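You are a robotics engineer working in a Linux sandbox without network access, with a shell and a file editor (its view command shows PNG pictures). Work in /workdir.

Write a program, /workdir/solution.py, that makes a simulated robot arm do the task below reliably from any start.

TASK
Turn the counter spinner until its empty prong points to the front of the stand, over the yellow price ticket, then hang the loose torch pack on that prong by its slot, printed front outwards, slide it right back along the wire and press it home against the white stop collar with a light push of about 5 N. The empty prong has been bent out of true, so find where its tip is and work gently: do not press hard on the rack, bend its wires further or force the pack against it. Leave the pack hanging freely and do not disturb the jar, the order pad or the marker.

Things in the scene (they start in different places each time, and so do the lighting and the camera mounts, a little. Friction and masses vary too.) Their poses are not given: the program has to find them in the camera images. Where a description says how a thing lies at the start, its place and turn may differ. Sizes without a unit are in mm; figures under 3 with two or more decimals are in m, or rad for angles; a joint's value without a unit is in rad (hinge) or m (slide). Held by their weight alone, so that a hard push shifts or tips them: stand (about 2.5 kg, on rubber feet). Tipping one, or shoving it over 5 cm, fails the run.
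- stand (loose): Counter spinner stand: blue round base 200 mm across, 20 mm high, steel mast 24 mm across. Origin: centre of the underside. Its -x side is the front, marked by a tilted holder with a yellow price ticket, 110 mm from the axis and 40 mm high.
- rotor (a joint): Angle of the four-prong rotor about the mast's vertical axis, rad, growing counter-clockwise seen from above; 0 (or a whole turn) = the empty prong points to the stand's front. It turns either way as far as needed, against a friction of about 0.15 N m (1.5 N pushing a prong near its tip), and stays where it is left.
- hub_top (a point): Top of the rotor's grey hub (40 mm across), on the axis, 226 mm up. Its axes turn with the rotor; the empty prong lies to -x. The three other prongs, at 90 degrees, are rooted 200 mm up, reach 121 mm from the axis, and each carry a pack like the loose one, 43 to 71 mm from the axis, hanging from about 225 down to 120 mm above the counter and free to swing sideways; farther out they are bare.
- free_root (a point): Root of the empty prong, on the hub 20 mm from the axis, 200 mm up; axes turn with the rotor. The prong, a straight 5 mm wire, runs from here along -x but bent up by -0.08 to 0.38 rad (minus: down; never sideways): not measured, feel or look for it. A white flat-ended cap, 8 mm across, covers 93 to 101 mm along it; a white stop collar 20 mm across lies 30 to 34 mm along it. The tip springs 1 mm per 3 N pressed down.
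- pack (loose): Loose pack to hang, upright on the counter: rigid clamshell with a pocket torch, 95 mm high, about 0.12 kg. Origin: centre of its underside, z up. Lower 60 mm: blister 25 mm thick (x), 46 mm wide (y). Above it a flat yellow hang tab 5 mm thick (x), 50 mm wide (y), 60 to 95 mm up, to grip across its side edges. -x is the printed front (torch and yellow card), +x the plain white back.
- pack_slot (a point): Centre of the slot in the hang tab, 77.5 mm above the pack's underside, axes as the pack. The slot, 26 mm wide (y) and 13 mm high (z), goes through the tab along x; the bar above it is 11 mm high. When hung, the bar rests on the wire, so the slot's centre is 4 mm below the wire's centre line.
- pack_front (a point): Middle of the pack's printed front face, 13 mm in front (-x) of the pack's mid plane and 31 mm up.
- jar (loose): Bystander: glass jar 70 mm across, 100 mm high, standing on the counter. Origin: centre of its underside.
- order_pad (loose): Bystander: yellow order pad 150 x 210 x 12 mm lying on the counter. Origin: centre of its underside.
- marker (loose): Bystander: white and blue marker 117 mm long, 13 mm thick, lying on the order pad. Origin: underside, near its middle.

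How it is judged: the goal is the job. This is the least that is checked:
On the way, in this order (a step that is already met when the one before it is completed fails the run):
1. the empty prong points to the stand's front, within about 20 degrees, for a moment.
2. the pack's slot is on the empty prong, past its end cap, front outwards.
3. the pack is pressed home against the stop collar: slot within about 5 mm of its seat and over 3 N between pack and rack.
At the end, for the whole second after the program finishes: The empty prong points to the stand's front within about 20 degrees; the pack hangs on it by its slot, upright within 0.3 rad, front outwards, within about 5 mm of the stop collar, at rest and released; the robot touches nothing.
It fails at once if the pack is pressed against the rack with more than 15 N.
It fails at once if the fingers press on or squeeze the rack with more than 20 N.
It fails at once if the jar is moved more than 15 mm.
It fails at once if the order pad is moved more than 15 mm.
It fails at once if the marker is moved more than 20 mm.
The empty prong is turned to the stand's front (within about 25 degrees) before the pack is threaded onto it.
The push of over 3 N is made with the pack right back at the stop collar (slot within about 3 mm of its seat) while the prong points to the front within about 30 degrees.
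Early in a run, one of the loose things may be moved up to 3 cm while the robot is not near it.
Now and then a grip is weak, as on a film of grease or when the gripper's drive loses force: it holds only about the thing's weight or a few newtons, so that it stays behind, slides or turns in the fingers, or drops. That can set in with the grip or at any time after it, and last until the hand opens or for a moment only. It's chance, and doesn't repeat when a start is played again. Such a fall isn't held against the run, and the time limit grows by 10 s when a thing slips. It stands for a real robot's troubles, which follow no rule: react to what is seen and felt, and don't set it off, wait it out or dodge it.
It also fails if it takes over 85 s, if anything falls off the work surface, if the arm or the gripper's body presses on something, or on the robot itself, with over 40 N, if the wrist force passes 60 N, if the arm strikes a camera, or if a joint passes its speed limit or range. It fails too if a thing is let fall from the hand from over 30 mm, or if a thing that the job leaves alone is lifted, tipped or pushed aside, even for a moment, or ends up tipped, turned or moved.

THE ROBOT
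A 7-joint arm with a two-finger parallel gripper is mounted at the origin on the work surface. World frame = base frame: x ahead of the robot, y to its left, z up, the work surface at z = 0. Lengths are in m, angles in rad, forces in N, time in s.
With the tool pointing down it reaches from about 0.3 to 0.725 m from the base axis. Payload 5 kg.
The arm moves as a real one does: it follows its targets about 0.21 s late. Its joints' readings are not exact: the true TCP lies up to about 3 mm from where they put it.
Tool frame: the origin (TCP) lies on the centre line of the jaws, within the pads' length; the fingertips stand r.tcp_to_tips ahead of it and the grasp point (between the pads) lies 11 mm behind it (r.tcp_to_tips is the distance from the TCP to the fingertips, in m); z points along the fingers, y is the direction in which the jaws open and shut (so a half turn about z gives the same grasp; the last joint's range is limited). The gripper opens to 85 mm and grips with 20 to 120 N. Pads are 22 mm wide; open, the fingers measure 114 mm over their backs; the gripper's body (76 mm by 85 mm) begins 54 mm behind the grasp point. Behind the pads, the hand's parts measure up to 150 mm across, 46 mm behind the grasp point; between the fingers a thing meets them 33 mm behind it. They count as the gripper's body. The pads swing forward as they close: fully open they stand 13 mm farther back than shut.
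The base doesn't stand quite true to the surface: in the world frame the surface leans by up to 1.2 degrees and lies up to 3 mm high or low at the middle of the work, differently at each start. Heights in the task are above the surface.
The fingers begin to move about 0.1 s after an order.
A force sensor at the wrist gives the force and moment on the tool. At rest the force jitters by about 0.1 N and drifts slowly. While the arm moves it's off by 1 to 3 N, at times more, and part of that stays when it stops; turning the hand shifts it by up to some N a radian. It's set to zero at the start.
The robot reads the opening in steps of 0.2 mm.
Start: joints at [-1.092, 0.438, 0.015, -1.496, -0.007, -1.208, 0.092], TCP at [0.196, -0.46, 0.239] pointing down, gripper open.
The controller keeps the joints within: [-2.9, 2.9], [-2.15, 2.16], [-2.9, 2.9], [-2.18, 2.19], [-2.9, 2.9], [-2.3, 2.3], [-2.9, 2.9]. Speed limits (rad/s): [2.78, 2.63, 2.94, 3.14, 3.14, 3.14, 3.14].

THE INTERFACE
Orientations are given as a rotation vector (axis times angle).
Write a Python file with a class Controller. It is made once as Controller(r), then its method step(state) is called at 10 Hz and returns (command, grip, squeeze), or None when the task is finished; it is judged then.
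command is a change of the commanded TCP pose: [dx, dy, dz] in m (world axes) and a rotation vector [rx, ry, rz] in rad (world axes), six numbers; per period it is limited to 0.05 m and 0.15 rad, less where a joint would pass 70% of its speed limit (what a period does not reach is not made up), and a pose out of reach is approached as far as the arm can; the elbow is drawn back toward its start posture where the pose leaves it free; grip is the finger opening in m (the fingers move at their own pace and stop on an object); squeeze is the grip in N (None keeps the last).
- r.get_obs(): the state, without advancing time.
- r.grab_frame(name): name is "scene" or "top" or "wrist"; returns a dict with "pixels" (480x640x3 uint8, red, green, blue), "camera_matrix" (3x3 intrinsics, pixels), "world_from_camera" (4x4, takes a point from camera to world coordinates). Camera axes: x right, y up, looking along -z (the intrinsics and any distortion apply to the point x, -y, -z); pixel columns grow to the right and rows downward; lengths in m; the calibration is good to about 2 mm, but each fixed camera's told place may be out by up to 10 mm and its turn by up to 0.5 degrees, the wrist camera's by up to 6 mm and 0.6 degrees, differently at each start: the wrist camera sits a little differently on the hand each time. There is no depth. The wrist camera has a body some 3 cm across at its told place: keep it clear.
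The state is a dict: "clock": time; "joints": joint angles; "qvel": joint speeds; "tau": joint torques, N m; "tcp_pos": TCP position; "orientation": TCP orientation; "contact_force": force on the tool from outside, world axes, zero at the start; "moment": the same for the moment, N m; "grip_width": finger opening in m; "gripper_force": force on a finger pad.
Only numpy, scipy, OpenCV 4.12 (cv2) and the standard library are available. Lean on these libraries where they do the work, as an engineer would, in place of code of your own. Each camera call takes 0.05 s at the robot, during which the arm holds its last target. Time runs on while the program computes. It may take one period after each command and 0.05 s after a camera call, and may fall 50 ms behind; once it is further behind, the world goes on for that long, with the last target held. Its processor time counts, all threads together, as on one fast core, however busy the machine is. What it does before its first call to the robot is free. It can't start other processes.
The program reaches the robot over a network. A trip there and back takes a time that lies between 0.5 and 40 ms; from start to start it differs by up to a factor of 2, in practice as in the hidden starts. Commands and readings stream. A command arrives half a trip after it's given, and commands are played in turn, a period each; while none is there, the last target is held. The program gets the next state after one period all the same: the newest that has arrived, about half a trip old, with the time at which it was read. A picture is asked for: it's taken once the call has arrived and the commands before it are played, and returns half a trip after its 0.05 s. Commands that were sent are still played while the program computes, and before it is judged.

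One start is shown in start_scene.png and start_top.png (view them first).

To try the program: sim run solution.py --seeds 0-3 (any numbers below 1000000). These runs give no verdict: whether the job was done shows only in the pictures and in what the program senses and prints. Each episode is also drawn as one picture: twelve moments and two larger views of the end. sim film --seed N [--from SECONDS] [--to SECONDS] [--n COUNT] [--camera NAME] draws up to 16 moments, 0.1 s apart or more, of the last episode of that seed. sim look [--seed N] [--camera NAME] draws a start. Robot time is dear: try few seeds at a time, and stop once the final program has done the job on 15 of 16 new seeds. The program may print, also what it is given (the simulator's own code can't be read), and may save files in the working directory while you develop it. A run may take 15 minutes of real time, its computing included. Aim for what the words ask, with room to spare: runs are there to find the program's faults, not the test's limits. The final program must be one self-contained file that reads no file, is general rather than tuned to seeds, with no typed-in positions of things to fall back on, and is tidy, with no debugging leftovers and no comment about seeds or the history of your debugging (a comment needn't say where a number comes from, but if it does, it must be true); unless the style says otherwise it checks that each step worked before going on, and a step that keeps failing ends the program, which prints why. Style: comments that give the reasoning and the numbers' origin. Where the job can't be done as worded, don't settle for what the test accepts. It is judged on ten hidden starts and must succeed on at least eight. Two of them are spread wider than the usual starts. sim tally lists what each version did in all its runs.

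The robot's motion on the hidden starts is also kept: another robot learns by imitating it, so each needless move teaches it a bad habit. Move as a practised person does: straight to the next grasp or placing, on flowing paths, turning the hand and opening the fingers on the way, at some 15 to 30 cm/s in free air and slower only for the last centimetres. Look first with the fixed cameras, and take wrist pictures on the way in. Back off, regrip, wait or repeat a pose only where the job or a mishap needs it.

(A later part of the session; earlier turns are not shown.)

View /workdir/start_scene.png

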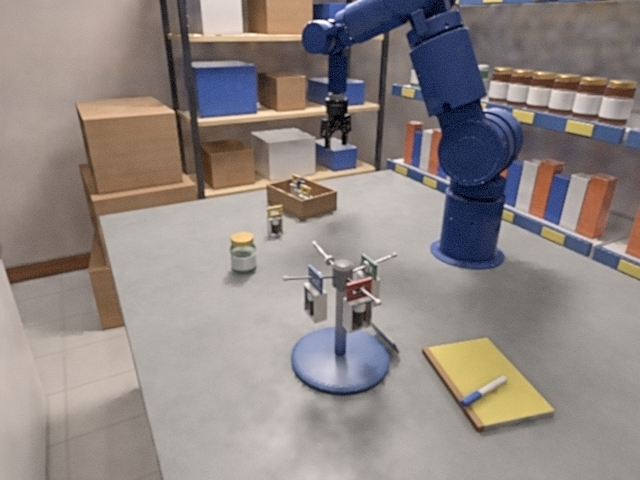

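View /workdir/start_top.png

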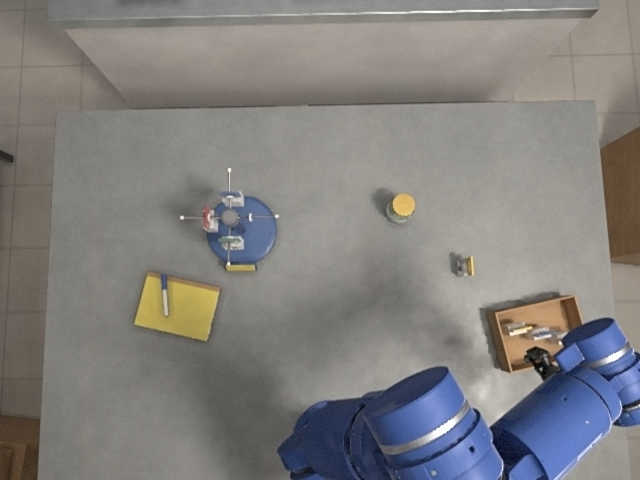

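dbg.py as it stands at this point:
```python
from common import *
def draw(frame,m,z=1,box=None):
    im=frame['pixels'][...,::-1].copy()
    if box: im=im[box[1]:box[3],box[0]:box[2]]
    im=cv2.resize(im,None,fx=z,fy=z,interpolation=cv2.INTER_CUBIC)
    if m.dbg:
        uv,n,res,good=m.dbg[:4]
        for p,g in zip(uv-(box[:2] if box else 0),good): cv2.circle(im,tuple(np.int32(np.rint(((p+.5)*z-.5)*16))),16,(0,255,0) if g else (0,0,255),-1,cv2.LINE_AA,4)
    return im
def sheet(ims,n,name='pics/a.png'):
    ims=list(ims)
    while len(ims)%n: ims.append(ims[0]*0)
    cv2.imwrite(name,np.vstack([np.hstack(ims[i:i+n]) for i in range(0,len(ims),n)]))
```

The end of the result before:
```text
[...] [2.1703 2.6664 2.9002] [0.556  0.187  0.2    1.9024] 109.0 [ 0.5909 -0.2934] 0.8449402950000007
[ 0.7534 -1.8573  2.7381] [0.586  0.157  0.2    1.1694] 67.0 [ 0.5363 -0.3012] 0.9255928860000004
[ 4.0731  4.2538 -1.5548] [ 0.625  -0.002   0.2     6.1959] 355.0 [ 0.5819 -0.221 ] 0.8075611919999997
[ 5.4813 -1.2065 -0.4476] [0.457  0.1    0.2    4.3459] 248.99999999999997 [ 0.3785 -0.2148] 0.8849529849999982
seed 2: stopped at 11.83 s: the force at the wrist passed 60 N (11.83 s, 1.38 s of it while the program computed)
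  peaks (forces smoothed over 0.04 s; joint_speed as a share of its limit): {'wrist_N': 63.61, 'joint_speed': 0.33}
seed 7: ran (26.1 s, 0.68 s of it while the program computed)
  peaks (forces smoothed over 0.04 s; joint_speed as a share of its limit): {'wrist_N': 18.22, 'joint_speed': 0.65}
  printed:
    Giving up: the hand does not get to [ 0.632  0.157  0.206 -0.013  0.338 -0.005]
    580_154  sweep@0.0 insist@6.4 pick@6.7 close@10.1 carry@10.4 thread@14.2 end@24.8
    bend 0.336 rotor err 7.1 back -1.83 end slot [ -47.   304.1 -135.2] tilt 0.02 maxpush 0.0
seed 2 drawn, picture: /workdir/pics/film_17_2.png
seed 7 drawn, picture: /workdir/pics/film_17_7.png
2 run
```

View /workdir/pics/film_17_2.png

```bash
cd /workdir; cat > lg.py <<'E'
from dbg import *
import sys
def load(n):
    R=dict(steps=[],frames=[],fits=[])
    with open(glob.glob(f'/workdir/data/r_{n}*.pkl')[0],'rb') as f:
        while True:
            try: d=pickle.load(f)
            except Exception: break
            for k in R: R[k]+=d[k]
    return R
if __name__=='__main__':
    R=load(sys.argv[1]);a,b=map(float,sys.argv[2:4])
    for i,d in enumerate(R['steps']):
        s=d['st']
        if not a<=s['clock']<=b: continue
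        o='%.2f %-16s c%3d p%s F%s w%.1f'%(s['clock'],d['ph'][-16:],d['cpu']*1e3,(s['tcp_pos']*1e3).round(1),s['contact_force'].round(1),s['grip_width']*1e3)
        if 'slot' in d: o+=' slot%s push %.1f trim%s dbt %.2f'%((d['slot']*1e3).round(1),d['push'],(d['trim'][:3]*1e3).round(1),d['doubt']*1e3)
        else: o+=' ref%s'%(d['ref']*1e3).round(0)
        print(o)
        if len(sys.argv)>4:
          for f in R['fits']:
            if R['frames'][f['f']][2]==i: print('       ',f['f'],f['cls'],'wide' if f['wide'] else '',f['ok'],(f['x']*1e3).round(1))
E
python3 lg.py 580 0 19 f
```

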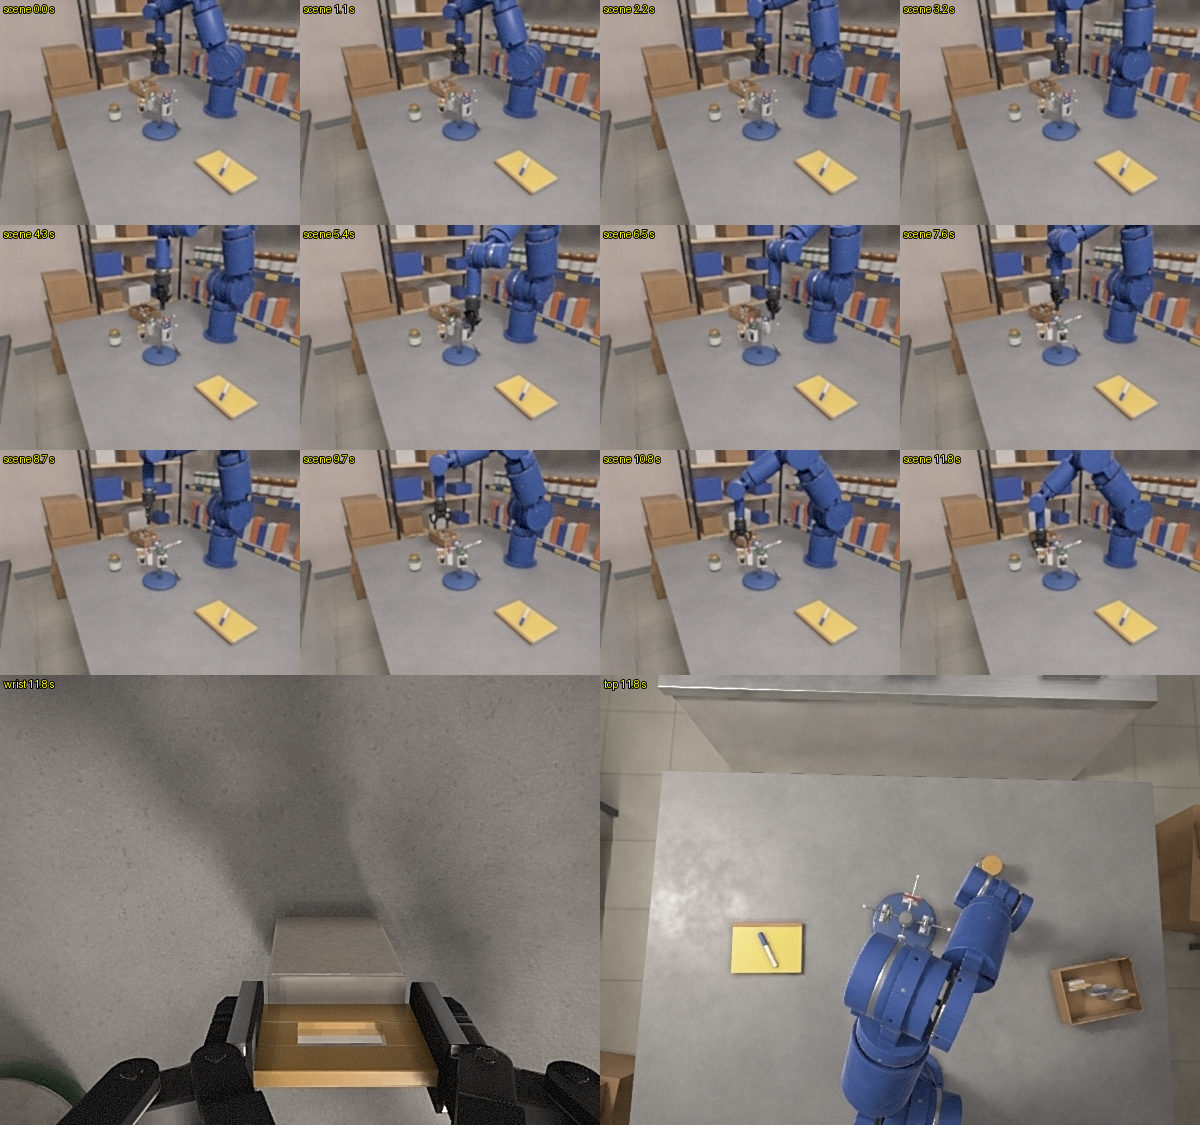

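```text
0.00 tor/sweep/follow c2341 p[ 196.4 -459.4  238.8] F[0. 0. 0.] w85.5 ref[  212.  -434.   243. -1103.     1.     0.]
        0 Pads wide True [-0.6 -2.1 -2.7]
0.60 tor/sweep/follow c  2 p[ 196.4 -459.4  238.8] F[-0.  0. -0.] w85.5 ref[  228.  -409.   247. -1039.     1.     0.]
0.70 tor/sweep/follow c  2 p[ 196.6 -458.9  238.7] F[-0.5 -0.6 -0. ] w75.4 ref[ 244. -384.  251. -975.    1.    0.]
0.80 tor/sweep/follow c  2 p[ 198.9 -452.   238.4] F[-0.7 -0.9 -1.1] w61.5 ref[ 260. -359.  255. -911.    1.    0.]
0.90 tor/sweep/follow c  3 p[ 205.9 -438.9  240.4] F[-0.9 -0.7 -0.6] w46.5 ref[ 276. -334.  259. -847.    1.    0.]
1.00 tor/sweep/follow c  2 p[ 219.1 -420.5  244.6] F[-0.6 -0.8 -0. ] w30.9 ref[ 292. -309.  263. -784.    1.    0.]
1.10 tor/sweep/follow c  2 p[ 234.5 -398.3  249.2] F[ 0.1  0.1 -0.2] w14.8 ref[ 308. -284.  267. -720.    1.    0.]
1.20 tor/sweep/follow c  2 p[ 250.2 -374.3  253.6] F[ 0.5 -0.2  0. ] w0.7 ref[ 324. -259.  271. -656.    1.    0.]
1.30 tor/sweep/follow c  4 p[ 266.3 -350.   257.7] F[-0.3 -0.1 -0.1] w0.0 ref[ 340. -234.  276. -592.    1.    0.]
1.40 tor/sweep/follow c  3 p[ 283.1 -326.   261.9] F[-0.1 -0.1 -0.8] w0.0 ref[ 356. -209.  280. -528.    1.    0.]
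1.50 tor/sweep/follow c  2 p[ 300.5 -302.2  266. ] F[-0.   0.8  0.4] w0.0 ref[ 372. -183.  284. -464.    1.    0.]
1.60 tor/sweep/follow c  2 p[ 316.6 -277.2  270.1] F[-0.7 -1.  -0.1] w0.0 ref[ 388. -158.  288. -400.    1.    0.]
1.70 tor/sweep/follow c  3 p[ 332.6 -252.   274.2] F[ 0.3 -0.1 -0. ] w0.0 ref[ 403. -133.  292. -336.    1.    0.]
1.80 tor/sweep/follow c  3 p[ 348.5 -226.8  278.3] F[ 0.2 -1.6  1.1] w0.0 ref[ 419. -108.  296. -273.    1.    0.]
1.90 tor/sweep/follow c  2 p[ 362.7 -200.9  281.1] F[ 0.9  0.4 -0.5] w0.0 ref[ 435.  -83.  300. -209.    0.    0.]
2.00 tor/sweep/follow c  2 p[ 376.3 -175.   283.5] F[ 1.   0.  -0.6] w0.0 ref[ 451.  -58.  304. -145.    0.    0.]
2.10 tor/sweep/follow c  3 p[ 392.4 -150.3  288.8] F[-0.4 -0.1 -0.5] w0.0 ref[467. -33. 308. -81.   0.   0.]
2.20 tor/sweep/follow c  2 p[ 408.7 -125.5  295.7] F[-0.9  0.1 -0.7] w0.0 ref[483.  -8. 312. -17.   0.   0.]
2.30 tor/sweep/follow c  2 p[ 424.7 -100.5  301. ] F[-0.4  0.3 -0.3] w0.0 ref[499.  17. 316.  47.   0.   0.]
2.40 tor/sweep/follow c  2 p[440.5 -75.5 305.1] F[-0.4  0.8  0.1] w0.0 ref[515.  42. 320. 111.   0.   0.]
2.50 tor/sweep/follow c  2 p[456.4 -50.4 309.1] F[ 0.6  0.4 -0.5] w0.0 ref[531.  67. 325. 175.   0.   0.]
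2.60 tor/sweep/follow c  3 p[472.3 -25.4 313.4] F[-0.6 -0.4  0.3] w0.0 ref[547.  93. 329. 238.   0.   0.]
2.70 tor/sweep/follow c  3 p[488.2  -0.2 317.7] F[0.4 0.3 0.8] w0.0 ref[548.  95. 319. 260.   0.   0.]
2.80 tor/sweep/follow c492 p[504.2  24.9 322.1] F[-0.5  0.  -0.1] w0.0 ref[538.  89. 302. 260.   0.   0.]
        2 Rack wide True [ 574.3  157.2  200.5 5199.9  304.   150.   150.   140.2]
3.09 tor/sweep/follow c  1 p[531.8  73.3 324.4] F[-0.3  0.5 -0.5] w0.0 ref[531.  84. 291. 260.   0.   0.]
3.19 tor/sweep/follow c 63 p[535.5  75.6 324. ] F[-0.6 -0.6  0.7] w0.0 ref[525.  79. 272. 260.   0.   0.]
        3 Rack  True [ 574.4  156.7  200.8 5195.8  310.   150.   144.7  133.3]
3.36 tor/sweep/follow c  1 p[538.   86.6 315.8] F[-1.2 -0.2 -0.1] w0.0 ref[520.  74. 253. 260.   0.   0.]
3.46 tor/sweep/follow c 56 p[541.8  92.8 309.6] F[0.  1.4 0.8] w0.0 ref[517.  75. 238. 260.   0.   0.]
        4 Rack  True [ 574.6  156.6  200.9 5194.9  312.   150.   131.3  132.4]
3.62 tor/sweep/follow c  1 p[533.8  85.2 287.6] F[-1.2  0.3 -1. ] w0.0 ref[515.  77. 223. 260.   0.   0.]
3.73 tor/sweep/follow c 71 p[530.7  82.2 276.4] F[-0.6  0.1  0.4] w0.0 ref[512.  78. 209. 260.   0.   0.]
        5 Rack  True [ 574.7  156.6  201.  5194.6  311.5  150.   133.9  132.5]
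3.89 tor/sweep/follow c  1 p[523.6  78.5 256. ] F[-1.2 -0.2  0.4] w0.0 ref[511.  79. 201. 260.   0.   0.]
3.99 tor/sweep/follow c  2 p[521.8  77.6 247. ] F[ 0.2 -0.   0.3] w0.0 ref[500.  90. 201. 260.   0.   0.]
4.09 tor/sweep/follow c  1 p[519.6  77.9 236.1] F[-0.7  0.  -0.2] w0.0 ref[491. 102. 201. 260.   0.   0.]
4.19 tor/sweep/follow c  1 p[516.   79.  223.6] F[-0.4 -0.8 -0.2] w0.0 ref[484. 115. 201. 260.   0.   0.]
4.29 tor/sweep/follow c  1 p[511.3  82.4 213.1] F[-0.4 -0.  -0.2] w0.0 ref[479. 129. 201. 260.   0.   0.]
4.39 tor/sweep/follow c  1 p[504.7  88.4 205.4] F[-0.4 -0.2 -0.2] w0.0 ref[476. 143. 201. 260.   0.   0.]
4.49 tor/sweep/follow c  0 p[496.7  96.8 199.2] F[ 0.7 -1.4  1.1] w-0.0 ref[475. 158. 201. 260.   0.   0.]
4.59 tor/sweep/follow c  1 p[489.7 107.9 197. ] F[ 1.8 -1.5  0.6] w-0.0 ref[476. 173. 201. 260.   0.   0.]
4.69 tor/sweep/follow c  1 p[484.1 120.8 197.5] F[ 1.9 -2.4 -0.5] w-0.0 ref[480. 188. 201. 260.   0.   0.]
4.79 tor/sweep/follow c  1 p[479.8 134.5 197.9] F[ 1.4 -1.6  0.5] w-0.0 ref[486. 202. 201. 260.   0.   0.]
4.89 tor/sweep/follow c  2 p[475.7 148.1 198.1] F[ 0.1 -2.8 -1.1] w-0.0 ref[493. 214. 201. 260.   0.   0.]
4.99 tor/sweep/follow c  1 p[477.1 163.7 200.5] F[-0.9 -1.7 -1.5] w-0.0 ref[503. 226. 201. 260.   0.   0.]
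5.09 tor/sweep/follow c  1 p[480.4 179.3 202. ] F[ 0.1 -2.1 -0.2] w-0.0 ref[514. 236. 201. 260.   0.   0.]
5.19 tor/sweep/follow c  1 p[484.6 193.  201.2] F[-0.8 -2.7  1.1] w-0.0 ref[527. 244. 201. 260.   0.   0.]
5.29 tor/sweep/follow c  1 p[490.8 204.3 200.4] F[-1.3 -2.7  0.9] w-0.0 ref[540. 250. 201. 260.   0.   0.]
5.39 tor/sweep/follow c  1 p[499.1 214.2 200.5] F[-0.8 -2.9  0.8] w-0.0 ref[555. 255. 201. 260.   0.   0.]
5.49 tor/sweep/follow c  1 p[509.1 224.2 200.7] F[-1.4 -2.8 -0.1] w-0.0 ref[569. 256. 201. 260.   0.   0.]
5.59 tor/sweep/follow c  2 p[520.1 234.  200.6] F[-1.4 -2.4 -0.9] w-0.0 ref[574. 257. 201. 260.   0.   0.]
5.69 rotor/sweep/hold c  0 p[532.4 242.  200.5] F[-1.8 -2.5 -0.5] w-0.0 ref[574. 257. 201. 260.   0.   0.]
5.79 rotor/sweep/hold c  0 p[545.  248.1 200.2] F[-2.7 -2.1  0.7] w0.0 ref[574. 257. 201. 260.   0.   0.]
5.89 tor/sweep/follow c  1 p[555.8 252.9 199.6] F[-2.3 -1.3  0.8] w0.0 ref[572. 257. 221. 260.   0.   0.]
5.99 tor/sweep/follow c  1 p[563.8 255.9 199. ] F[-2.1 -1.3  0.3] w0.0 ref[570. 256. 241. 260.   0.   0.]
6.09 tor/sweep/follow c  1 p[568.3 256.7 199.9] F[-2.  -0.1 -2. ] w0.0 ref[569. 254. 263. 260.   0.   0.]
6.19 tor/sweep/follow c  1 p[570.  257.2 205. ] F[-2.   0.6 -1.2] w-0.0 ref[569. 250. 288. 260.   0.   0.]
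6.29 tor/sweep/follow c  1 p[570.1 257.2 212.4] F[-2.4  0.6 -1.3] w-0.0 ref[569. 246. 311. 260.   0.   0.]
6.39 weep/insist/hold c  2 p[570.1 256.2 226. ] F[-0.2  0.3 -0.6] w0.0 ref[569. 246. 311. 260.   0.   0.]
6.49 weep/insist/hold c155 p[570.2 255.2 245.8] F[-0.5  0.8  0.3] w0.0 ref[569. 246. 311. 260.   0.   0.]
        6 Rack  False [ 574.7  156.6  201.  3000.8  311.5  150.   133.9  132.5]
        6 Rack wide True [ 574.5  153.7  200.2 3056.9  311.5  150.   134.   118.7]
6.66 pick/follow      c  4 p[571.  254.1 277.6] F[-0.1  0.2  1.3] w0.0 ref[572. 217. 308. 260.   0.  -0.]
6.76 pick/follow      c  5 p[570.1 252.3 288.8] F[-0.6 -0.3  0.1] w0.0 ref[575. 187. 305. 260.   0.  -0.]
6.86 pick/follow      c  4 p[570.4 248.6 297.8] F[-0.3  0.5  0.5] w10.9 ref[578. 157. 302. 260.   0.  -0.]
6.96 pick/follow      c  6 p[572.3 240.9 304.4] F[-1.4 -0.2  0.3] w25.7 ref[581. 128. 299. 260.   0.  -0.]
7.06 pick/follow      c  4 p[573.1 228.5 308.6] F[-1.3  1.6  1.1] w40.8 ref[584.  98. 296. 260.   0.  -0.]
7.16 pick/follow      c  5 p[573.7 204.7 308.1] F[-0.9  0.7  0.1] w55.6 ref[587.  68. 293. 260.   0.  -0.]
7.26 pick/follow      c  6 p[576.6 176.8 306.3] F[-0.3  0.3  0.3] w64.0 ref[590.  39. 290. 260.   0.  -0.]
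7.36 pick/follow      c  4 p[579.8 147.9 304. ] F[ 0.1  0.9 -0.2] w64.0 ref[593.   9. 287. 260.   0.  -0.]
7.46 pick/follow      c  3 p[582.8 118.7 301.3] F[-0.6 -0.  -0.2] w64.0 ref[596. -21. 284. 260.   0.  -0.]
7.56 pick/follow      c  5 p[585.8  89.2 298.3] F[-0.1  0.4  0.2] w64.0 ref[599. -51. 281. 260.   0.  -0.]
7.66 pick/follow      c  5 p[588.9  59.6 295.8] F[-0.3  1.  -0.6] w64.0 ref[602. -73. 262. 260.   0.  -0.]
7.76 pick/follow      c  5 p[592.   29.9 295.4] F[-0.2  0.3 -0.3] w64.0 ref[605. -94. 241. 260.   0.  -0.]
7.86 pick/follow      c1291 p[594.7   0.8 293.6] F[-0.1  0.3  0.9] w64.0 ref[ 611. -105.  227.  400.   -3.    1.]
        7 Pack wide True [-23.2   9.6  -1.8  -5.1  12.5   9.3]
8.03 pick/follow      c  3 p[598.4 -42.4 281.6] F[-0.6 -1.1  0.5] w64.0 ref[ 617. -116.  213.  539.   -5.    2.]
8.12 pick/follow      c 40 p[601.4 -59.7 273.6] F[-0.8  0.7  0.3] w64.0 ref[ 623. -127.  200.  679.   -9.    3.]
        8 Pack  True [-22.9   9.7  -1.9  -5.2  15.3  10.7]
8.29 pick/follow      c  3 p[605.8 -87.3 255. ] F[-0.4 -0.7 -0.5] w64.0 ref[ 629. -138.  186.  819.  -12.    4.]
8.39 pick/follow      c 26 p[ 608.3 -101.2  244.3] F[-1.4  0.4 -0.8] w64.0 ref[ 634. -147.  175.  932.  -17.    5.]
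        9 Pack  True [-22.8   9.8  -1.9  -4.8  16.7  10.8]
8.56 pick/follow      c  6 p[ 615.6 -117.3  224.6] F[-0.2  0.7 -0.6] w64.0 ref[ 634. -147.  175.  932.  -17.    5.]
8.66 pick/follow      c 39 p[ 619.1 -125.1  214.3] F[-0.2  0.5  0.2] w64.0 ref[ 634. -147.  151.  932.  -17.    4.]
        10 Pack  True [-22.7   9.9  -1.9  -4.   17.4  10.6]
8.82 pick/follow      c 11 p[ 622.9 -136.9  196.2] F[-0.6  0.2 -0.5] w64.0 ref[ 634. -147.  131.  932.  -17.    4.]
8.93 pick/follow      c 38 p[ 626.  -141.9  188.1] F[-1.  -0.3 -0.1] w64.0 ref[ 634. -147.  111.  932.  -18.    3.]
        11 Pack  True [-22.6  10.   -1.9  -2.6  18.   11.3]
9.09 pick/follow      c  9 p[ 632.  -148.7  173.9] F[-0.7 -0.1 -0.3] w64.0 ref[ 634. -147.   96.  933.  -18.    3.]
9.19 pick/follow      c 43 p[ 635.8 -149.6  163.8] F[0.1 0.2 0.5] w64.0 ref[ 634. -147.   88.  933.  -18.    2.]
        12 Pack  True [-22.6  10.   -2.   -1.8  18.2  11.7]
9.36 pick/follow      c 10 p[ 635.8 -146.8  136.4] F[-0.9  0.2 -0.5] w64.0 ref[ 634. -147.   80.  933.  -18.    2.]
9.46 pick/follow      c 44 p[ 635.6 -148.3  122.9] F[-0.9 -0.4 -0.5] w64.0 ref[ 634. -147.   72.  933.  -18.    2.]
        13 Pack  True [-22.6   9.9  -2.   -1.9  18.   12.4]
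9.62 pick/follow      c 11 p[ 634.6 -148.9  102.1] F[-1.2  0.3 -0.2] w64.0 ref[ 634. -147.   64.  934.  -18.    2.]
9.72 pick/arrive      c  7 p[ 635.2 -147.9   93.3] F[-0.8 -0.1 -0.1] w64.0 ref[ 634. -147.   64.  934.  -18.    2.]
9.82 pick/arrive      c  1 p[ 635.9 -147.7   85.5] F[-0.7 -0.1  0.1] w64.0 ref[ 634. -147.   64.  934.  -18.    2.]
9.93 pick/arrive      c  1 p[ 635.5 -148.5   77.8] F[-0.4 -0.4 -0.2] w64.0 ref[ 634. -147.   64.  934.  -18.    2.]
10.03 pick/arrive      c  1 p[ 635.  -148.2   71.1] F[-0.8  0.4 -0.3] w64.0 ref[ 634. -147.   64.  934.  -18.    2.]
10.12 pick/close/hold  c  1 p[ 634.7 -147.8   66.5] F[-0.6  0.3 -0.3] w64.0 ref[ 634. -147.   64.  934.  -18.    2.]
10.22 pick/close/hold  c  0 p[ 634.7 -147.4   64.3] F[-0.8  0.3 -0.5] w64.0 ref[ 634. -147.   64.  934.  -18.    2.]
10.32 pick/close/hold  c  0 p[ 634.7 -147.2   63.7] F[-0.7  0.  -0.2] w53.3 ref[ 634. -147.   64.  934.  -18.    2.]
10.43 carry/follow     c112 p[ 634.7 -147.3   63.7] F[-0.2  1.6 19.8] w49.0 slot[-138.4  295.3  -86.7] push 6.4 trim[ 0.2  0.7 -2. ] dbt 16.22
        14 HeldPack wide True [-0.2 -0.2 -0.3  1.6 -2.  -0.2]
10.59 carry/follow     c 11 p[ 634.5 -147.3   63.8] F[ 2.2 -0.1 14.3] w49.0 slot[-138.2  295.3  -86.8] push 2.3 trim[ 0.2  0.7 -1.8] dbt 16.22
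10.69 carry/follow     c  8 p[ 634.3 -147.1   63.8] F[ 1.8 -1.5 14. ] w49.0 slot[-137.9  295.2  -86.9] push 2.4 trim[ 0.2  0.7 -1.5] dbt 16.22
10.79 carry/follow     c  8 p[ 633.3 -146.5   63.9] F[-0.5  0.1 -1.3] w49.0 slot[-136.9  294.7  -87. ] push 0.1 trim[ 0.3  0.6 -1.2] dbt 16.22
10.89 carry/follow     c 48 p[ 629.9 -145.6   69.5] F[-1.5  0.5 -2.5] w49.0 slot[-132.   294.1  -82.8] push 0.7 trim[ 0.4  0.5 -0.9] dbt 16.22
        15 HeldPack  True [-0.2 -0.2 -0.4  1.5 -2.   0.7]
11.05 carry/follow     c 14 p[ 633.8 -146.9   97.9] F[-0.3  0.5 -0.6] w49.0 slot[-127.1  294.9  -54.6] push 0.1 trim[ 0.4  0.5 -0.7] dbt 16.22
11.15 carry/follow     c  8 p[ 634.  -146.6  115.4] F[-1.1  0.  -1.9] w49.0 slot[-121.9  294.6  -37.9] push 0.4 trim[ 0.4  0.5 -0.6] dbt 16.22
11.25 carry/follow     c  8 p[ 632.8 -146.1  134.8] F[-1.4 -0.6 -0.6] w49.0 slot[-114.9  294.1  -19.8] push 1.1 trim[ 0.5  0.5 -0.5] dbt 16.22
11.35 carry/follow     c 47 p[ 629.4 -142.8  155.5] F[-0.3 -0.4 -0.5] w49.0 slot[-105.1  291.1   -1.2] push 0.1 trim[ 0.5  0.5 -0.4] dbt 16.22
        16 HeldPack  True [-0.3 -0.2 -0.5  1.4 -3.3  1.2]
11.52 carry/follow     c  8 p[ 617.4 -129.5  184.6] F[-1.3  0.  -0.9] w49.0 slot[-83.8 278.5  22.5] push 1.0 trim[ 0.4  0.5 -0.3] dbt 16.22
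11.62 carry/follow     c 10 p[ 609.6 -119.5  195.7] F[ 0.6 -0.7 -0.1] w49.0 slot[-72.3 269.1  30.5] push -0.7 trim[ 0.4  0.5 -0.3] dbt 16.22
11.72 carry/follow     c  8 p[ 592.6 -104.7  201.6] F[-1.  -0.6 -0.8] w49.0 slot[-53.4 255.6  30.6] push 0.6 trim[ 0.3  0.5 -0.3] dbt 16.22
11.82 carry/follow     c 30 p[572.2 -86.7 207.7] F[-0.5 -0.7 -1.8] w49.0 slot[-31.  239.3  29.7] push -0.1 trim[ 0.3  0.5 -0.2] dbt 16.22
        17 HeldPack  True [-0.3 -0.2 -0.6  1.2 -3.6  1.2]
11.98 carry/follow     c 15 p[540.5 -56.5 218.2] F[-0.4  0.8 -0.8] w49.0 slot[  4.3 211.8  29.2] push 0.2 trim[ 0.2  0.6 -0.2] dbt 16.22
12.08 carry/follow     c  9 p[525.3 -42.  222.2] F[ 0.1  0.1 -1.5] w49.0 slot[ 20.9 198.6  28.1] push -0.5 trim[ 0.1  0.6 -0.2] dbt 16.22
12.18 carry/follow     c  9 p[506.4 -25.6 225.6] F[-0.5  0.6 -1.3] w49.0 slot[ 40.9 183.8  25.2] push 0.1 trim[ 0.1  0.6 -0.2] dbt 16.22
12.28 carry/follow     c 34 p[485.6  -6.9 230.3] F[-0.1  0.4 -1.2] w49.0 slot[ 63.4 167.   22.8] push -0.3 trim[ 0.1  0.6 -0.2] dbt 16.22
        18 HeldPack  True [-0.3 -0.2 -0.6  1.1 -3.9  1.5]
12.44 carry/follow     c  9 p[454.5  22.1 238.8] F[-1.6  0.2 -1.2] w49.0 slot[ 97.4 140.9  20.8] push 1.2 trim[-0.   0.6 -0.2] dbt 16.22
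12.54 carry/follow     c  9 p[439.8  36.6 242.7] F[-0.5 -0.2 -1.4] w49.0 slot[113.5 127.7  19.6] push -0.0 trim[-0.1  0.6 -0.2] dbt 16.22
12.64 carry/follow     c  9 p[425.8  52.  245.4] F[-0.3  0.5 -1.4] w49.0 slot[128.6 113.7  17.5] push -0.1 trim[-0.2  0.6 -0.1] dbt 16.22
12.74 carry/follow     c 29 p[414.9  67.8 247.3] F[-0.3  0.4 -1.2] w49.0 slot[140.7  99.   15.6] push -0.0 trim[-0.4  0.7 -0.1] dbt 16.22
        19 HeldPack  True [-0.3 -0.2 -0.6  1.3 -3.8  2. ]
12.91 carry/follow     c  8 p[406.4  87.8 248.1] F[-0.8  0.9 -0.7] w49.0 slot[150.4  79.8  13.3] push 0.6 trim[-0.7  0.9 -0.1] dbt 16.22
13.01 carry/follow     c155 p[404.3  97.5 247.8] F[-0.2 -0.5 -0.9] w49.0 slot[150.5  77.1  15.7] push -0.1 trim[-0.9  1.2 -0.2] dbt 2.45
        20 HeldPack  True [-0.3 -0.2 -0.6  1.6 -3.1  2.4]
        20 Rack  False [ 574.5  153.7  200.2 3056.9  311.5  150.   134.   118.7]
        20 Rack wide True [ 573.7  157.7  199.9 3039.1  293.8  150.   134.   121.6]
13.18 carry/follow     c  8 p[400.7 118.3 245.9] F[-0.5  0.5 -1.1] w49.0 slot[155.4  56.8  12.3] push 0.2 trim[-0.8  1.4 -0.3] dbt 2.45
13.28 carry/follow     c133 p[400.4 127.5 243.9] F[-0.3 -0.1 -1.1] w49.0 slot[156.   47.6  10. ] push -0.1 trim[-0.7  1.6 -0.5] dbt 2.46
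        21 HeldPack  True [-0.3 -0.3 -0.6  1.8 -3.   2.2]
        21 Rack  False [ 573.7  157.7  199.9 3039.1  293.8  150.   134.   121.6]
        21 Rack wide False [ 573.7  157.7  199.9 3039.1  293.8  150.   134.   121.6]
13.43 carry/follow     c  9 p[402.4 141.4 240.4] F[-0.  -0.  -1.2] w49.0 slot[154.4  33.7   6.8] push -0.3 trim[-0.5  1.8 -0.5] dbt 2.46
13.53 carry/follow     c153 p[403.2 148.4 238.4] F[-0.6 -0.3 -1.3] w49.0 slot[150.4  26.6  18.4] push 0.3 trim[-0.2  2.  -0.6] dbt 2.49
        22 HeldPack  True [-0.3 -0.3 -0.6  1.8 -2.8  2.2]
        22 Rack  False [ 573.7  157.7  199.9 3039.1  293.8  150.   134.   121.6]
        22 Rack wide True [ 571.7  155.9  200.6 3026.5  204.7  150.   134.   121.4]
13.70 carry/follow     c  9 p[408.  160.1 235.3] F[-0.3  0.  -1.3] w49.0 slot[146.5  14.5  16. ] push 0.0 trim[-0.1  2.  -0.7] dbt 2.49
13.80 carry/follow     c141 p[410.4 165.2 233.4] F[-0.   0.1 -0.7] w49.0 slot[144.8   6.5  12.7] push -0.1 trim[ 0.1  2.  -0.7] dbt 2.20
        23 HeldPack  True [-0.3 -0.3 -0.6  1.9 -3.1  2.4]
        23 Rack  False [ 571.7  155.9  200.6 3026.5  204.7  150.   134.   121.4]
        23 Rack wide True [ 572.4  156.5  202.8 3047.5  201.5  150.   134.   121.2]
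13.97 carry/follow     c 14 p[414.7 172.5 229.8] F[-0.3  0.7 -1.4] w49.0 slot[140.7  -1.1   9.9] push 0.1 trim[ 0.3  1.8 -0.8] dbt 2.20
14.07 carry/follow     c 91 p[418.6 174.  227.9] F[-0.7  0.1 -1.2] w49.0 slot[136.7  -2.9   8.8] push 0.5 trim[ 0.3  1.7 -0.8] dbt 2.21
        24 HeldPack  True [-0.3 -0.3 -0.6  1.6 -3.1  2.5]
        24 Rack  False [ 572.4  156.5  202.8 3047.5  201.5  150.   134.   121.2]
        24 Rack wide False [ 572.4  156.5  202.8 3047.5  201.5  150.   134.   121.2]
14.22 thread/follow    c  7 p[427.  175.7 225.2] F[-0.6  0.5 -0.6] w49.0 slot[128.4  -5.4   7.8] push 0.6 trim[ 0.1  1.3 -1. ] dbt 2.21
14.32 thread/follow    c146 p[429.1 175.2 221.8] F[-0.6  0.1 -1. ] w49.0 slot[113.6   8.1   4.1] push 0.3 trim[ 0.   0.9 -1.1] dbt 3.14
        25 HeldPack  True [-0.3 -0.3 -0.6  1.5 -3.3  2.6]
        25 Rack  False [ 572.4  156.5  202.8 3047.5  201.5  150.   134.   121.2]
        25 Rack wide True [ 560.7  166.   202.4 3009.5  234.6  150.   134.   121.3]
14.49 thread/follow    c  3 p[432.9 174.  216.8] F[-0.8  0.1 -1.3] w49.0 slot[108.8   8.8   0.1] push 0.5 trim[ 0.2  0.5 -1. ] dbt 3.14
14.59 thread/follow    c151 p[435.3 173.6 215.4] F[-0.2  0.3 -1.4] w49.0 slot[106.2   8.9  -0.8] push -0.1 trim[ 0.4 -0.1 -0.9] dbt 3.14
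        26 HeldPack  True [-0.4 -0.3 -0.7  1.6 -3.6  2.4]
        26 Rack  False [ 560.7  166.   202.4 3009.5  234.6  150.   134.   121.3]
        26 Rack wide False [ 560.7  166.   202.4 3009.5  234.6  150.   134.   121.3]
14.76 thread/follow    c  6 p[438.3 172.3 214.7] F[-0.1  0.1 -1. ] w49.0 slot[103.1   9.8  -0.7] push -0.1 trim[ 0.5 -0.5 -0.8] dbt 3.14
14.86 thread/follow    c132 p[438.5 172.1 214.7] F[-0.2  0.  -0.8] w49.0 slot[106.8  17.2   2.7] push 0.0 trim[ 0.7 -0.5 -0.8] dbt 2.66
        27 HeldPack  True [-0.4 -0.3 -0.7  1.5 -3.8  2.7]
        27 Rack  False [ 560.7  166.   202.4 3009.5  234.6  150.   134.   121.3]
        27 Rack wide True [ 564.4  172.7  197.6 3008.2  239.9  150.   134.   121.3]
15.02 thread/follow    c  4 p[439.3 172.4 214.3] F[-0.5 -0.1 -1.2] w49.0 slot[106.   16.8   2.5] push 0.2 trim[ 0.7 -0.2 -0.7] dbt 2.66
15.12 thread/follow    c159 p[440.1 172.8 214.8] F[-0.2 -0.3 -0.8] w49.0 slot[106.5   8.4   4.9] push -0.1 trim[ 0.4  0.5 -0.6] dbt 2.95
        28 HeldPack  True [-0.4 -0.3 -0.8  1.5 -4.1  2.8]
        28 Rack  False [ 564.4  172.7  197.6 3008.2  239.9  150.   134.   121.3]
        28 Rack wide True [ 563.4  165.2  193.2 3011.1  263.8  150.   134.   121.3]
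15.28 thread/follow    c  3 p[439.5 178.2 214.6] F[-0.   0.1 -0.9] w49.0 slot[107.6   3.1   4.4] push -0.2 trim[ 0.1  0.8 -0.5] dbt 2.95
15.38 thread           c  3 p[438.9 180.8 214.3] F[-0.3  0.2 -0.7] w49.0 slot[108.4   0.7   3.8] push 0.2 trim[-0.   1.  -0.5] dbt 2.95
15.48 thread           c  3 p[439.  182.  213.8] F[-0.4  0.3 -0.9] w49.0 slot[108.3  -0.5   3.4] push 0.2 trim[-0.2  1.1 -0.4] dbt 2.95
15.58 thread           c  3 p[439.3 182.7 212.8] F[-0.5  0.1 -1.2] w49.0 slot[107.6  -1.2   2.4] push 0.2 trim[-0.3  1.2 -0.4] dbt 2.95
15.68 thread           c  2 p[439.4 182.7 211.4] F[-0.3  0.2 -1.1] w49.0 slot[107.1  -1.3   1.2] push -0.0 trim[-0.3  1.2 -0.4] dbt 2.95
15.78 thread           c  5 p[439.4 182.4 210.5] F[-0.1  0.2 -1.1] w49.0 slot[106.7  -0.9   0.2] push -0.2 trim[-0.4  1.1 -0.4] dbt 2.95
15.88 thread           c  3 p[439.4 182.  210.1] F[-0.4  0.4 -1. ] w49.0 slot[106.6  -0.6  -0.1] push 0.1 trim[-0.4  1.  -0.4] dbt 2.95
15.98 thread           c  3 p[439.4 182.2 210.3] F[-0.5  0.2 -0.9] w49.0 slot[106.7  -0.8   0.1] push 0.2 trim[-0.3  0.9 -0.4] dbt 2.95
16.08 thread           c  3 p[439.7 182.7 210.4] F[-0.5  0.  -0.8] w49.0 slot[106.4  -1.3   0.2] push 0.2 trim[-0.3  0.6 -0.5] dbt 2.95
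16.18 thread           c  3 p[440.1 183.2 210.2] F[-0.3  0.4 -0.9] w49.0 slot[106.   -1.8   0.1] push 0.1 trim[-0.1  0.2 -0.5] dbt 2.95
16.28 thread           c  3 p[440.7 183.2 209.8] F[-0.4  0.5 -1.3] w49.0 slot[105.3  -1.8  -0.1] push 0.0 trim[ 0.1 -0.2 -0.6] dbt 2.95
16.38 thread           c  2 p[441.8 182.1 209.4] F[-0.2  0.2 -1. ] w49.0 slot[104.   -0.9  -0.1] push -0.1 trim[ 0.2 -0.4 -0.6] dbt 2.95
16.48 thread           c  3 p[442.9 181.3 209.1] F[-0.1  0.2 -0.8] w49.0 slot[102.9  -0.3  -0.1] push -0.1 trim[ 0.2 -0.5 -0.6] dbt 2.95
16.58 thread/follow    c135 p[443.6 180.8 208.9] F[-0.5  0.3 -0.9] w49.0 slot[109.2  10.5  -3.3] push 0.2 trim[ 0.3 -0.4 -0.6] dbt 6.16
        29 HeldPack  True [-0.5 -0.3 -0.8  2.1 -4.1  2.7]
        29 Rack  False [ 563.4  165.2  193.2 3011.1  263.8  150.   134.   121.3]
        29 Rack wide True [ 571.2  175.8  189.6 3020.4  308.5  150.   134.   121.3]
16.75 thread/follow    c  7 p[444.1 180.3 208.8] F[-0.3  0.2 -1.2] w49.0 slot[108.7  10.9  -3.2] push -0.1 trim[ 0.3 -0.3 -0.6] dbt 6.16
16.85 thread/follow    c  7 p[444.6 180.3 208.9] F[ 0.2  0.3 -1.1] w49.0 slot[108.3  10.9  -3. ] push -0.5 trim[ 0.2 -0.2 -0.6] dbt 6.16
16.95 thread/follow    c 53 p[445.5 180.6 209.2] F[-0.5  0.1 -0.9] w49.0 slot[107.4  10.1  -7.5] push 0.3 trim[ 0.1 -0.1 -0.7] dbt 2.11
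        30 HeldPack  True [-0.6 -0.3 -1.   2.  -4.6  2.7]
        30 Rack  True [ 572.3  175.3  193.6 3019.6  316.8  150.   134.   121.3]
17.12 thread/follow    c  7 p[448.8 182.  208.3] F[-0.3  0.3 -1.1] w49.0 slot[104.1   8.3  -7.4] push -0.0 trim[ 0.1 -0.  -0.7] dbt 2.11
17.22 thread/follow    c  7 p[450.3 182.5 207.9] F[-0.2 -0.  -0.8] w49.0 slot[102.5   7.6  -7.4] push -0.1 trim[ 0.1  0.1 -0.6] dbt 2.11
17.32 thread/follow    c148 p[453.  183.4 208.2] F[-7.7  0.1  1. ] w49.0 slot[102.2 -15.9 -15.1] push 7.6 trim[ 0.2  0.2 -0.7] dbt 1.10
        31 HeldPack  True [-0.5 -0.3 -0.8  1.7 -8.3  0.5]
        31 Rack  False [ 572.3  175.3  193.6 3019.6  316.8  150.   134.   121.3]
        31 Rack wide True [ 575.1  156.7  200.4 3053.7  327.2  150.   134.   121.3]
17.48 thread/follow    c  7 p[457.5 185.9 208.1] F[-8.8 -0.1  1.7] w49.0 slot[ 98.  -18.7 -13.8] push 8.8 trim[ 0.4  0.2 -0.6] dbt 1.10
17.58 thread/follow    c  7 p[459.4 186.1 208.4] F[-10.    0.4   1.8] w49.0 slot[ 96.2 -19.2 -12.9] push 10.0 trim[ 0.8  0.3 -0.5] dbt 1.10
17.68 thread/follow    c209 p[461.9 186.  209.4] F[-8.9  1.3 -0.2] w49.0 slot[103.2 -15.6 -14.6] push 8.4 trim[ 1.   0.3 -0.4] dbt 1.10
        32 HeldPack  True [-0.5 -0.3 -0.7  1.5 -7.7 -1.6]
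        32 Rack  False [ 575.1  156.7  200.4 3053.7  327.2  150.   134.   121.3]
        32 Rack wide True [ 584.6  157.   200.4 3032.9  329.9  150.   134.   121.3]
17.92 thread/follow    c  6 p[466.3 183.7 211.1] F[-8.3  2.4 -0. ] w49.0 slot[ 99.3 -13.7 -11.4] push 8.1 trim[ 1.2  0.  -0.2] dbt 1.10
18.02 thread/follow    c  7 p[466.8 182.1 212. ] F[-8.6  2.5  0.8] w49.0 slot[ 98.9 -12.2 -10.4] push 8.6 trim[ 1.3 -0.2 -0.1] dbt 1.10
18.12 thread/follow    c139 p[468.  179.8 213.3] F[-9.   2.4  0.1] w49.0 slot[103.5 -13.  -10.5] push 8.7 trim[ 1.3 -0.3 -0. ] dbt 1.11
        33 HeldPack  True [-0.7 -0.2 -1.   1.7 -6.6 -3.6]
        33 Rack  False [ 584.6  157.   200.4 3032.9  329.9  150.   134.   121.3]
        33 Rack wide True [ 590.1  155.2  200.3 3046.   329.3  150.   134.   121.3]
18.28 thread/follow    c  8 p[471.4 175.5 215.3] F[-8.4  1.9  0.2] w49.0 slot[100.5  -9.   -7.4] push 8.1 trim[ 1.3 -0.4  0. ] dbt 1.11
18.38 thread/follow    c  6 p[473.1 173.4 216.1] F[-9.1  2.2  0.4] w49.0 slot[99. -7. -6.] push 8.9 trim[ 1.4 -0.6  0. ] dbt 1.11
18.48 thread/follow    c168 p[475.6 171.2 217. ] F[-9.4  1.9  0.4] w49.0 slot[103.4 -10.6  -6.3] push 9.1 trim[ 1.4 -0.6 -0. ] dbt 1.28
        34 HeldPack  True [-0.5 -0.3 -0.7  2.3 -5.4 -4.1]
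        34 Rack  False [ 590.1  155.2  200.3 3046.   329.3  150.   134.   121.3]
        34 Rack wide True [ 597.3  152.2  200.4 3073.2  328.1  150.   134.   121.3]
18.70 thread/follow    c  9 p[481.8 167.5 217.5] F[-8.7  1.6  0.4] w49.0 slot[97.4 -7.3 -3.8] push 8.5 trim[ 1.5 -0.6  0. ] dbt 1.28
18.80 thread/follow    c  7 p[483.5 166.2 217.5] F[-9.5  1.8  0.9] w49.0 slot[95.6 -6.2 -3.2] push 9.4 trim[ 1.8 -0.7 -0.1] dbt 1.28
18.90 thread/follow    c132 p[487.1 165.  217.4] F[-10.4   1.    1.5] w49.0 slot[103.3 -10.6  -5.4] push 10.4 trim[ 2.  -0.7 -0.2] dbt 1.24
        35 HeldPack  True [-0.4 -0.3 -0.5  2.5 -4.8 -4.5]
        35 Rack  False [ 597.3  152.2  200.4 3073.2  328.1  150.   134.   121.3]
        35 Rack wide True [ 609.2  149.1  200.3 3098.9  324.7  150.   134.   121.3]
```

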